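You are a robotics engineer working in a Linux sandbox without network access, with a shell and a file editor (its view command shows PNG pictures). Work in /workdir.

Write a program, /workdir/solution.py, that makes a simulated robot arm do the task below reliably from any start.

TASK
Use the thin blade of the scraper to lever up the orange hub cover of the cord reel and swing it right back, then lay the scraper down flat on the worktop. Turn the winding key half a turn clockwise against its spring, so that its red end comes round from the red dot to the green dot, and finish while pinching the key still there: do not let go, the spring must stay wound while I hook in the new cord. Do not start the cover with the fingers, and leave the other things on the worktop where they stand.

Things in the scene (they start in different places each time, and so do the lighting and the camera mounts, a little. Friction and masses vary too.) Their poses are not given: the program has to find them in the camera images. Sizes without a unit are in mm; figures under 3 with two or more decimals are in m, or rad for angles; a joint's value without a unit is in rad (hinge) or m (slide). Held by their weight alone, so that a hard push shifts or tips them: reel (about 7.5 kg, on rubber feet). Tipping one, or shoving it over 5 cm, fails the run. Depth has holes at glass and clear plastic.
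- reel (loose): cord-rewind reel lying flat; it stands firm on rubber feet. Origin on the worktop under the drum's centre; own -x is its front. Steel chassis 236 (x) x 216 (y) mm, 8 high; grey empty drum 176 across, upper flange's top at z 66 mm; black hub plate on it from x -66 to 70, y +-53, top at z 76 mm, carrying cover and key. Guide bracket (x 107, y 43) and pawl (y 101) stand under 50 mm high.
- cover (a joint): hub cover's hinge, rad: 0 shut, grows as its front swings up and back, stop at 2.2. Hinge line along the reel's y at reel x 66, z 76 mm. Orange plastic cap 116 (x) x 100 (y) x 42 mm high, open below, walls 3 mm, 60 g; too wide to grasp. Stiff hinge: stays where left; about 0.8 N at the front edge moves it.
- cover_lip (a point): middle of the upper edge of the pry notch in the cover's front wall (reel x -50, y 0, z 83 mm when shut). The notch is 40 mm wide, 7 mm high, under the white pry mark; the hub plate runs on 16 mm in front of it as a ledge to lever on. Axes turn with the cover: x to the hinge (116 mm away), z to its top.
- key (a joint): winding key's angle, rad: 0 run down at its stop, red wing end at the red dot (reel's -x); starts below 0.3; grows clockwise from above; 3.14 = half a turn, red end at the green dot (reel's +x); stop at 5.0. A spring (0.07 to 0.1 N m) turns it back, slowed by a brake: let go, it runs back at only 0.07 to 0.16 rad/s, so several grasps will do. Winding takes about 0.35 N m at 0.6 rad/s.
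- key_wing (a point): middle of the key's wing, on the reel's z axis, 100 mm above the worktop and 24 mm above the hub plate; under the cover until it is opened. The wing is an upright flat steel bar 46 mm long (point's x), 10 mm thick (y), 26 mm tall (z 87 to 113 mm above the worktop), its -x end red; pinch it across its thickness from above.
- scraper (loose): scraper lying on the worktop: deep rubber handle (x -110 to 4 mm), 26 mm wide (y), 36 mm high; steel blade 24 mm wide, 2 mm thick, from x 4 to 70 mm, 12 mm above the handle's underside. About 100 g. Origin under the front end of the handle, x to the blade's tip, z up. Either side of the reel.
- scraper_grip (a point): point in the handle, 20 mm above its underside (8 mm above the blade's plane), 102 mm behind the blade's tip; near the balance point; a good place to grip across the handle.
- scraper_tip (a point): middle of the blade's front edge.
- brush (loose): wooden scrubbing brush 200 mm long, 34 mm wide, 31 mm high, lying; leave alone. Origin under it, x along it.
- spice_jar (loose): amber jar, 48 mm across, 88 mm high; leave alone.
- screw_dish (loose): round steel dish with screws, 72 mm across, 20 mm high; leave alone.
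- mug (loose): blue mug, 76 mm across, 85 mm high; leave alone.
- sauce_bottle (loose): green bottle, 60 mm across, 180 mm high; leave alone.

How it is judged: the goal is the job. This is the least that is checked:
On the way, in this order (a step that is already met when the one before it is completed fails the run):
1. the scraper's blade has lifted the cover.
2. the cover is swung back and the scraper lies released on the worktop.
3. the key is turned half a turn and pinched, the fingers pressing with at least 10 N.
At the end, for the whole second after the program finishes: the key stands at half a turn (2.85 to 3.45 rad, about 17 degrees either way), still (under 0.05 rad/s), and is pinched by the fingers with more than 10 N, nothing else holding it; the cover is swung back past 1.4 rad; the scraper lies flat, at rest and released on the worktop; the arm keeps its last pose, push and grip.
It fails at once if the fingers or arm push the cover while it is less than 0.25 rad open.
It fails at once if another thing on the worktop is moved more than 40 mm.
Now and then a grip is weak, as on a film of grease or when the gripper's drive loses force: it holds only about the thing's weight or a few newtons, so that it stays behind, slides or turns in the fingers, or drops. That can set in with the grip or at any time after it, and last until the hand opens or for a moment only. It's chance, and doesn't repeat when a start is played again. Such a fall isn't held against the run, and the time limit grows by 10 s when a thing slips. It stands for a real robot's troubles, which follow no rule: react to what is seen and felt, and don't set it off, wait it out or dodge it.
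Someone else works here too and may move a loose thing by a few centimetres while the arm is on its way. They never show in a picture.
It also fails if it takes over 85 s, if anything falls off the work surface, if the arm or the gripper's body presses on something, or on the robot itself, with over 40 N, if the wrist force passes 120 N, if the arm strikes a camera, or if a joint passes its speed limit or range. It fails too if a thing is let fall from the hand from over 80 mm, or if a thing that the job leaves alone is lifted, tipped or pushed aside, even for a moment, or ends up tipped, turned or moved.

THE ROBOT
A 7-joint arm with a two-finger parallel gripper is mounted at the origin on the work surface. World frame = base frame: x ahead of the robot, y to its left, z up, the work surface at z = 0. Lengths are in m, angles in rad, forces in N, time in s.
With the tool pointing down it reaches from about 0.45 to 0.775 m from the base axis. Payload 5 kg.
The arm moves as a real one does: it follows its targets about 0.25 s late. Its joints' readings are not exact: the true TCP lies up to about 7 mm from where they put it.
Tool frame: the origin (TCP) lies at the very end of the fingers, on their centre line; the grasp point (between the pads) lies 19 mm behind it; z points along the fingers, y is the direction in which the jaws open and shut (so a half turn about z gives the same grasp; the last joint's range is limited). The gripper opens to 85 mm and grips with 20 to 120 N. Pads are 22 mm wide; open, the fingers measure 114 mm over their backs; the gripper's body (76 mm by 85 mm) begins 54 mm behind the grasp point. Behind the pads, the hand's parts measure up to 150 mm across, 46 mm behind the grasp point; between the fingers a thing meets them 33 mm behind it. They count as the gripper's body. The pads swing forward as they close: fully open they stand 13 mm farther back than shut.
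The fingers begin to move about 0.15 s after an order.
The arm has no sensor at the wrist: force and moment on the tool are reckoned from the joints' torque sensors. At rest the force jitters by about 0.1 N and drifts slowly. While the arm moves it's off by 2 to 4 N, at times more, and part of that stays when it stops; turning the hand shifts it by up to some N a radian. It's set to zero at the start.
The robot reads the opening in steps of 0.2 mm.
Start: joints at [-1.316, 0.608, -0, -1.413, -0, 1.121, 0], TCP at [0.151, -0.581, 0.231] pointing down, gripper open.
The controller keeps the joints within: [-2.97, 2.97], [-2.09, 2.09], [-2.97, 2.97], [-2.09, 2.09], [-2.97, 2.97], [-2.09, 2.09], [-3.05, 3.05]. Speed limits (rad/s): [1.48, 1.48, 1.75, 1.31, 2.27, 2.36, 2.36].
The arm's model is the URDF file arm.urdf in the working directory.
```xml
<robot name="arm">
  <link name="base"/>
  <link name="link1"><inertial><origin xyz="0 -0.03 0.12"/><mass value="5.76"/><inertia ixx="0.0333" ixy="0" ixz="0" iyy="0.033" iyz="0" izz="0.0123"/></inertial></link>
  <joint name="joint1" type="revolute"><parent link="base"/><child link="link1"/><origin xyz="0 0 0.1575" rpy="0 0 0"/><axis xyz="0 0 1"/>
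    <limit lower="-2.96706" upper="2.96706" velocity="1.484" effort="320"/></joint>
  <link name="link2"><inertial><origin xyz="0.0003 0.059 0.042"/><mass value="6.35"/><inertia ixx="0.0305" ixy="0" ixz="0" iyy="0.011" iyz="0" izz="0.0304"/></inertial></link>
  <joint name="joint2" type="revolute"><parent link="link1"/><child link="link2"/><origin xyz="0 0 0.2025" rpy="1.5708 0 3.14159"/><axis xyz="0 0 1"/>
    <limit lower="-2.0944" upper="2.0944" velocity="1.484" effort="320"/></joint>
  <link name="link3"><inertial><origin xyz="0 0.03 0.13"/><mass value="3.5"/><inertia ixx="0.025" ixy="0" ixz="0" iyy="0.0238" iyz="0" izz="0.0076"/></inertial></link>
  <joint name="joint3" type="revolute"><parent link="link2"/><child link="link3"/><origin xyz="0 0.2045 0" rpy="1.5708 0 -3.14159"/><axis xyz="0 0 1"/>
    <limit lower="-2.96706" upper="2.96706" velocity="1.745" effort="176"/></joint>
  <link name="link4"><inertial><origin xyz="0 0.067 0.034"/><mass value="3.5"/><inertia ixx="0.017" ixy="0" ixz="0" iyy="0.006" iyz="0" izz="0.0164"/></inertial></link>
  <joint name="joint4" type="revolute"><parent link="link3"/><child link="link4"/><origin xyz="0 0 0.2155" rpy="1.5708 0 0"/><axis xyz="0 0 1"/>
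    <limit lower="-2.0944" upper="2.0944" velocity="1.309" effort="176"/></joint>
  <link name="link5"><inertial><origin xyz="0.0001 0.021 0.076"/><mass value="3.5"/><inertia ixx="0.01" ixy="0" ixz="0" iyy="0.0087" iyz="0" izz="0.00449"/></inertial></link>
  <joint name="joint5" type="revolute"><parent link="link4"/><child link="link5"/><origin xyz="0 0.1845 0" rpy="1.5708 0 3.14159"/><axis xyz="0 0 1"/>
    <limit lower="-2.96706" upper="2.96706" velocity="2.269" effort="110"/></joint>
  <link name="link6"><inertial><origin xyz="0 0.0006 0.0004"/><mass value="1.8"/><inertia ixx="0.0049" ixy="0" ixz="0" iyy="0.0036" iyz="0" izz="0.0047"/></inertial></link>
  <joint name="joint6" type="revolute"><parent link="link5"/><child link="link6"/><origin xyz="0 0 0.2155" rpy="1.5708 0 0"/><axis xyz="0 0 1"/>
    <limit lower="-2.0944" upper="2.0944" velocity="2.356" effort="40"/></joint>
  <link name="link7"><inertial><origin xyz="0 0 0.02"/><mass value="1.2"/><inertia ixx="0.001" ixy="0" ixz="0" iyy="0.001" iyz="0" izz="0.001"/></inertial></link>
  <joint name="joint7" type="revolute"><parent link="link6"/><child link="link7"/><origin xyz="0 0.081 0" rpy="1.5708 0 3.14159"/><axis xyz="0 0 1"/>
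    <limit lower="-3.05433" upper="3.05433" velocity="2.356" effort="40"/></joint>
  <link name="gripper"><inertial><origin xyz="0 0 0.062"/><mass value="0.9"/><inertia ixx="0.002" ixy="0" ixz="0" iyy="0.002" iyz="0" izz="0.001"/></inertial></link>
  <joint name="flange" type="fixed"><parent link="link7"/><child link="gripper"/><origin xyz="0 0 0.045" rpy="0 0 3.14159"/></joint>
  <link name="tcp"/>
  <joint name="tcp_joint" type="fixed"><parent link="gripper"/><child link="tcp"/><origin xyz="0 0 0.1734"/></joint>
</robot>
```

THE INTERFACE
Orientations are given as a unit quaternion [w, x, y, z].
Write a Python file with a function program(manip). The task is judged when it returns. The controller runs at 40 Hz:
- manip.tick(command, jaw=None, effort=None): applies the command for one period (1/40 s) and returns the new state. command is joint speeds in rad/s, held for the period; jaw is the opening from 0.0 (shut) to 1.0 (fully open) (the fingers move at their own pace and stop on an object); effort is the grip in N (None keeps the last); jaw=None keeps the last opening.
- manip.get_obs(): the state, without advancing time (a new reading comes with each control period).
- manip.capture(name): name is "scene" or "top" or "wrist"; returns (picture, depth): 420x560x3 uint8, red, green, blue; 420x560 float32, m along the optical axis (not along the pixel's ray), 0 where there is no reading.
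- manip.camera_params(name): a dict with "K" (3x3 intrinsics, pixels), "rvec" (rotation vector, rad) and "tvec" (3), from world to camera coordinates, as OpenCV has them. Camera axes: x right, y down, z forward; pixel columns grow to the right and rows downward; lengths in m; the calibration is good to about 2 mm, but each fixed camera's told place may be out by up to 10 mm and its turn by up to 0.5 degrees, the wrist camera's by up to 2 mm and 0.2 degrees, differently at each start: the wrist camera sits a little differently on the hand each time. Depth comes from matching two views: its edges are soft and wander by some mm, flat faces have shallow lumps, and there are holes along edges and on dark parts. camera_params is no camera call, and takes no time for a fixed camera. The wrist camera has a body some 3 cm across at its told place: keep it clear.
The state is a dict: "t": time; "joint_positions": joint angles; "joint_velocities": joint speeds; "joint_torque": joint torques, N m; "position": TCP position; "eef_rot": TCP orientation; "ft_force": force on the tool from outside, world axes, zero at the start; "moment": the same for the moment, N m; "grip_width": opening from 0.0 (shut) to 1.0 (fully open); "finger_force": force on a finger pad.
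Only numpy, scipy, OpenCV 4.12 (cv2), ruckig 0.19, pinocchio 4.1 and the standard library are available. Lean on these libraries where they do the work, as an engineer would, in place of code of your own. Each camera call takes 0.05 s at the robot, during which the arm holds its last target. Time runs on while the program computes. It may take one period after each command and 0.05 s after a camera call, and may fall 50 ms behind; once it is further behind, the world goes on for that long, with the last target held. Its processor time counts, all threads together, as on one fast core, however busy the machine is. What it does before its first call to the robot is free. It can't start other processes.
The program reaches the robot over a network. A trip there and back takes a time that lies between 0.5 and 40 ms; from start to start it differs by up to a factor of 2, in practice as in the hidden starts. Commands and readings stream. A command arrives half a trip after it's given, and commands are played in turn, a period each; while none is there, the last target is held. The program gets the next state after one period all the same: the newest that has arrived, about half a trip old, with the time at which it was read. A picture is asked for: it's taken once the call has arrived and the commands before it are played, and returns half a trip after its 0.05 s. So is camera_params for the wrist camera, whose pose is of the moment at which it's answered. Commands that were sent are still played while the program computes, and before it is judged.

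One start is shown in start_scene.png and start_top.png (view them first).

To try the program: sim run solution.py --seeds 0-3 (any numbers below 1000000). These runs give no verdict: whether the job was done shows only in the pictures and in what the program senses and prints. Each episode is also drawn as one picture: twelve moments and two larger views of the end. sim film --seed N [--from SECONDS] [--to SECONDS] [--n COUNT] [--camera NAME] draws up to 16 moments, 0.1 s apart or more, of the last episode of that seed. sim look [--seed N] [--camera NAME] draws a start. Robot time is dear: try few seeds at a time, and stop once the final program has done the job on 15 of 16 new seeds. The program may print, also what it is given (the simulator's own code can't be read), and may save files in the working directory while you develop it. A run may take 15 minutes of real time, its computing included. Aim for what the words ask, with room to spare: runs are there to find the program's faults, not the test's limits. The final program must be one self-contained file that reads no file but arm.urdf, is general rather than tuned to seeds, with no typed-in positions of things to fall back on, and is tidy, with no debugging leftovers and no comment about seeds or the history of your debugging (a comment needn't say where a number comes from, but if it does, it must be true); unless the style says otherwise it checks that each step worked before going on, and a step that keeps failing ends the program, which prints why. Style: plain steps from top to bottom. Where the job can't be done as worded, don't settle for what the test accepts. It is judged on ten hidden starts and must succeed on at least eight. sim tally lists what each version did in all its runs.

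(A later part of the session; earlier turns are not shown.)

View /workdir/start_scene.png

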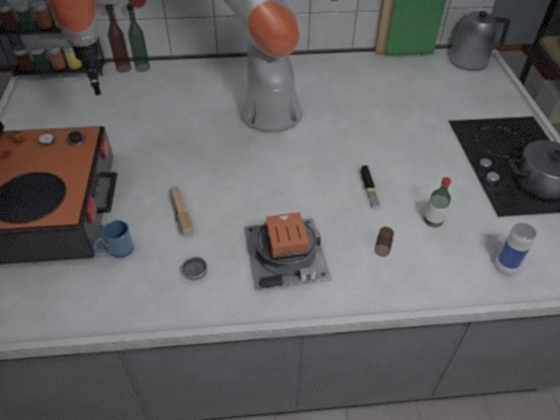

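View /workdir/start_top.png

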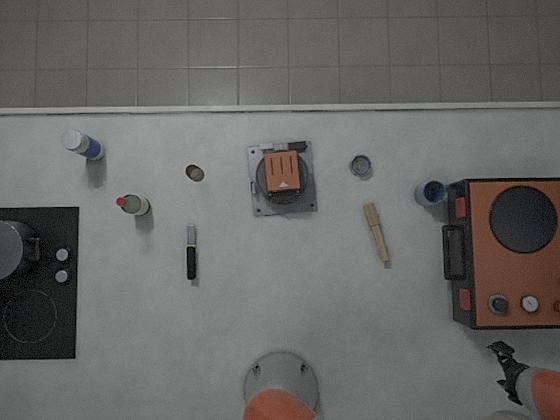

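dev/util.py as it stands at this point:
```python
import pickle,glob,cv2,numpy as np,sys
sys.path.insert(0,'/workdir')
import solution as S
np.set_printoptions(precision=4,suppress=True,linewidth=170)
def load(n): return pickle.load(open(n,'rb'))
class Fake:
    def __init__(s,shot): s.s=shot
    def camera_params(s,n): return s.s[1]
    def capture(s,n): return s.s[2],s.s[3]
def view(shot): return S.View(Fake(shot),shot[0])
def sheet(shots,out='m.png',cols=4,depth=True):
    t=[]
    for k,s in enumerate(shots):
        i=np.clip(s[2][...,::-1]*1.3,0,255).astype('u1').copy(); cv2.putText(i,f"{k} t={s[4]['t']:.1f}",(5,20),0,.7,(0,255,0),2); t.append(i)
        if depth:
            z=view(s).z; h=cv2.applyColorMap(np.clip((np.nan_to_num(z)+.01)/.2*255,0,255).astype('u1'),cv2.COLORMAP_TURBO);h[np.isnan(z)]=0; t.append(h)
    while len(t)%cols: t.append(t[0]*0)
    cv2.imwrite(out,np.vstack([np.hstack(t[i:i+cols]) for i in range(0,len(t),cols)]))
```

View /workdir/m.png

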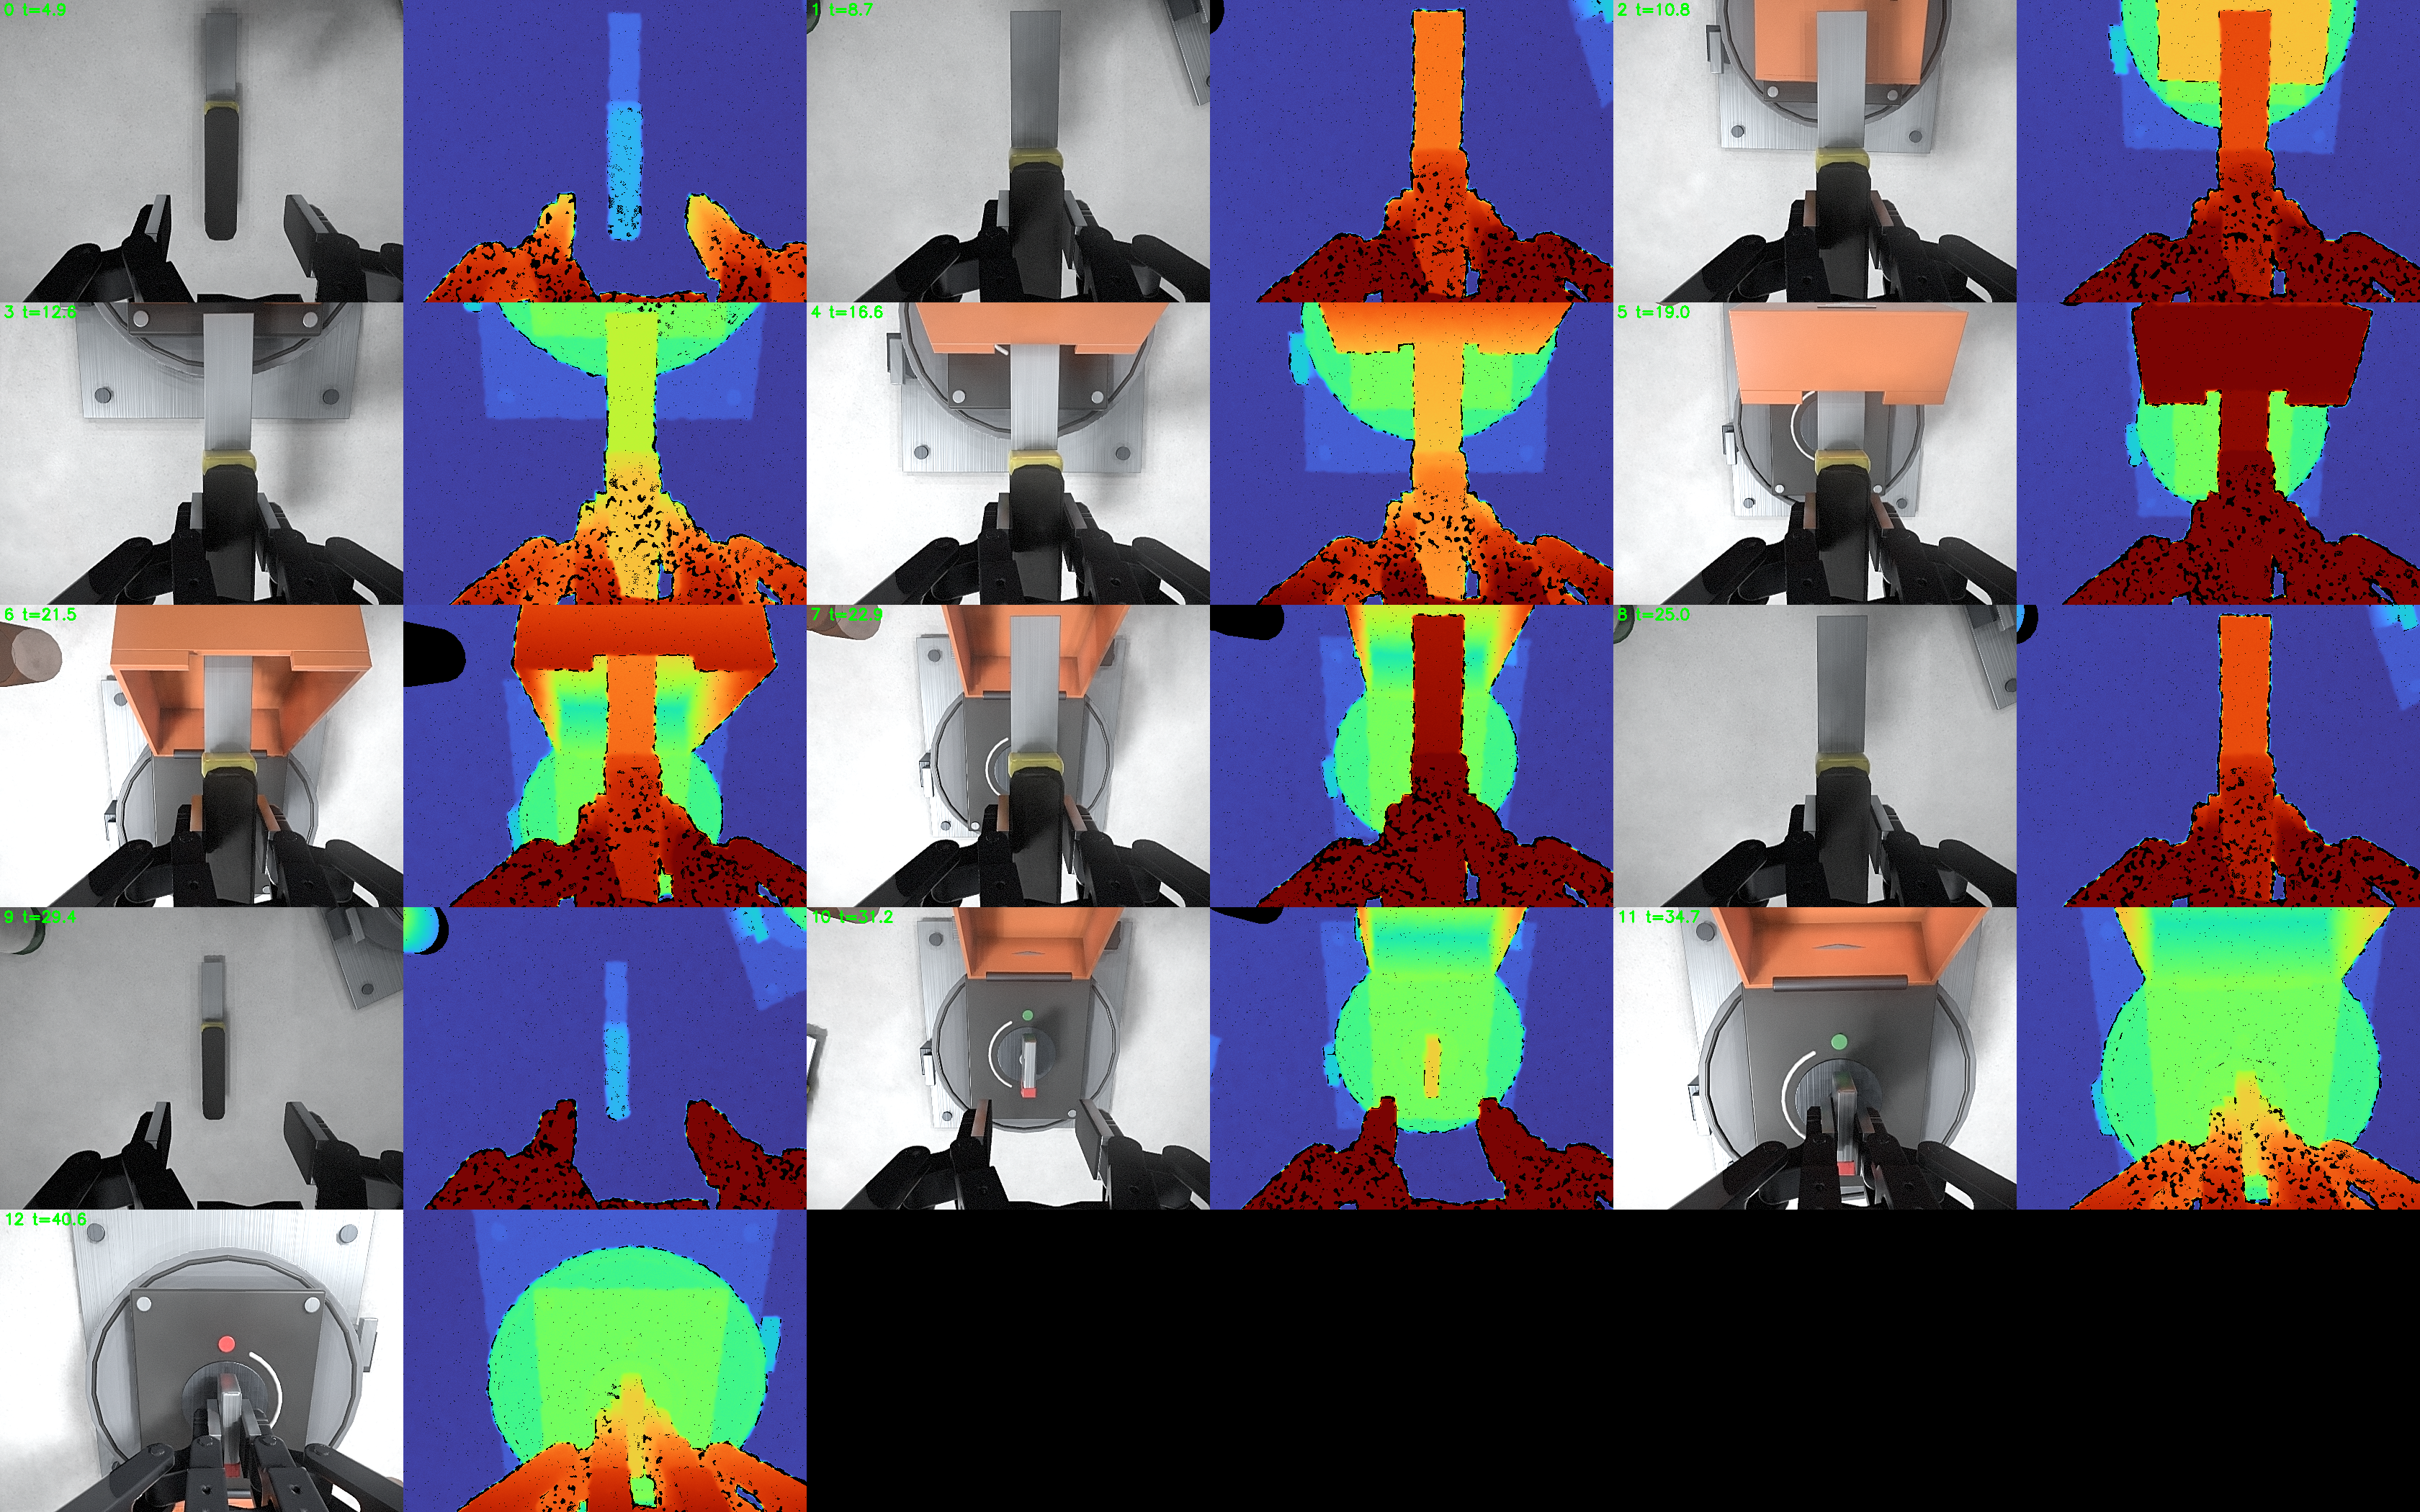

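```bash
cd /workdir; for s in $(seq 10 33); do sim look --seed $s --camera top >/dev/null; done; python - <<'E'
import sys;sys.path.insert(0,'dev')
from util import *
shots,log=load('data/r_2152640.pkl')
reel=S.frame(.6655,.0717,.0033,.3738)
for k in (4,5):
    v=view(shots[k]); p=S.local(reel,v.points)
    for z in (.008,.076):
        m=cv2.morphologyEx(cv2.morphologyEx((v.valid&(abs(p[...,2]-z)<.004)).astype('u1'),cv2.MORPH_CLOSE,np.ones((3,3))),cv2.MORPH_OPEN,np.ones((5,5)))>0
        q=S.local(reel,v.on_plane(m,z+.0033)); print(k,z,m.sum(),np.percentile(q[:,:2],[0,.5,99.5,100],axis=0).T.ravel())
v=view(shots[3]); hand=S.fk(shots[3][4]['joint_positions']); p=S.local(hand@S.inv(S.GRASP)@S.TIP,v.points[v.valid])
p=p[(abs(p[:,1]-.003)<.007)&(p[:,2]>-.03)]
for x in np.arange(-.085,-.055,.001): m=abs(p[:,0]-x)<.0005; print(round(x,3),m.sum(),np.median(p[m,2]).round(4) if m.any() else '')
for k in (12,13,14):
    v=view(shots[k]); p=S.local(reel,v.points)
    for n,m in (('red',((v.hue<5)|(v.hue>170))&(v.saturation>100)),('green',(v.hue>45)&(v.hue<85)&(v.saturation>50))):
        for b in S.blobs(m&v.valid,20): print(k,n,b.sum(),np.median(p[b],0),np.median(v.hue[b]),np.median(v.saturation[b]),np.median(v.value[b]))
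for k in range(4,10):
    v=view(shots[k]); print(k,np.percentile(v.hue[v.orange],[1,50,99]),np.percentile(v.saturation[v.orange],[1,50,99]))
im=[cv2.imread(f'pics/look_{i}.png')[100:330,40:480] for i in range(9,33)]
cv2.imwrite('m.png',np.vstack([np.hstack(im[i:i+4]) for i in range(0,24,4)]))
E
```

View /workdir/m.png

```text
4 0.008 14376 [-0.118  -0.117  -0.0377 -0.0343 -0.1077 -0.1064  0.1077  0.1088]
4 0.076 3232 [-0.0659 -0.0657 -0.0505 -0.0504 -0.0525 -0.0515  0.0519  0.0524]
5 0.008 30226 [-0.1185 -0.1173 -0.0344 -0.031  -0.1075 -0.106   0.1075  0.1089]
5 0.076 10175 [-0.0669 -0.0668 -0.0496 -0.0495 -0.0519 -0.0513  0.0517  0.0525]
-0.085 115 0.022
-0.084 106 0.0218
-0.083 126 0.022
-0.082 117 0.0219
-0.081 118 0.0219
-0.08 124 0.0221
-0.079 112 0.022
-0.078 105 0.0219
-0.077 135 0.0219
-0.076 141 0.0214
-0.075 133 0.0211
-0.074 139 0.0207
-0.073 112 0.0204
-0.072 132 0.0198
-0.071 192 0.0189
-0.07 189 0.0167
-0.069 215 0.0138
-0.068 146 0.0116
-0.067 133 0.0109
-0.066 154 0.0099
-0.065 298 0.0054
-0.064 133 -0.0007
-0.063 93 -0.0009
-0.062 105 -0.0011
-0.061 98 -0.001
-0.06 100 -0.001
-0.059 103 -0.0009
-0.058 103 -0.001
-0.057 96 -0.001
-0.056 105 -0.001
-0.055 110 -0.0011
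12 red 203 [-0.0201 -0.0008  0.1126] 0.0 124.0 172.0
12 green 198 [ 0.0361 -0.0008  0.0771] 66.0 69.0 131.0
13 red 446 [-0.018  -0.0005  0.1132] 0.0 136.0 160.0
13 green 464 [ 0.0362 -0.0003  0.077 ] 66.0 82.0 143.0
13 green 131 [ 0.0234 -0.0005  0.0983] 64.0 54.0 59.0
14 red 422 [-0.0364 -0.0044  0.0768] 0.0 133.0 199.0
14 red 340 [ 0.0177 -0.0026  0.1131] 0.0 137.0 95.0
4 [ 8.  9. 10.] [ 95. 131. 138.]
5 [ 7.  9. 10.] [ 91.67 105.   130.  ]
6 [ 8. 10. 10.] [ 94. 132. 146.]
7 [ 9. 10. 10.] [ 96. 133. 141.]
8 [ 6. 10. 11.] [ 97. 149. 181.]
9 [ 6.  8. 11.] [ 91. 145. 168.]
```

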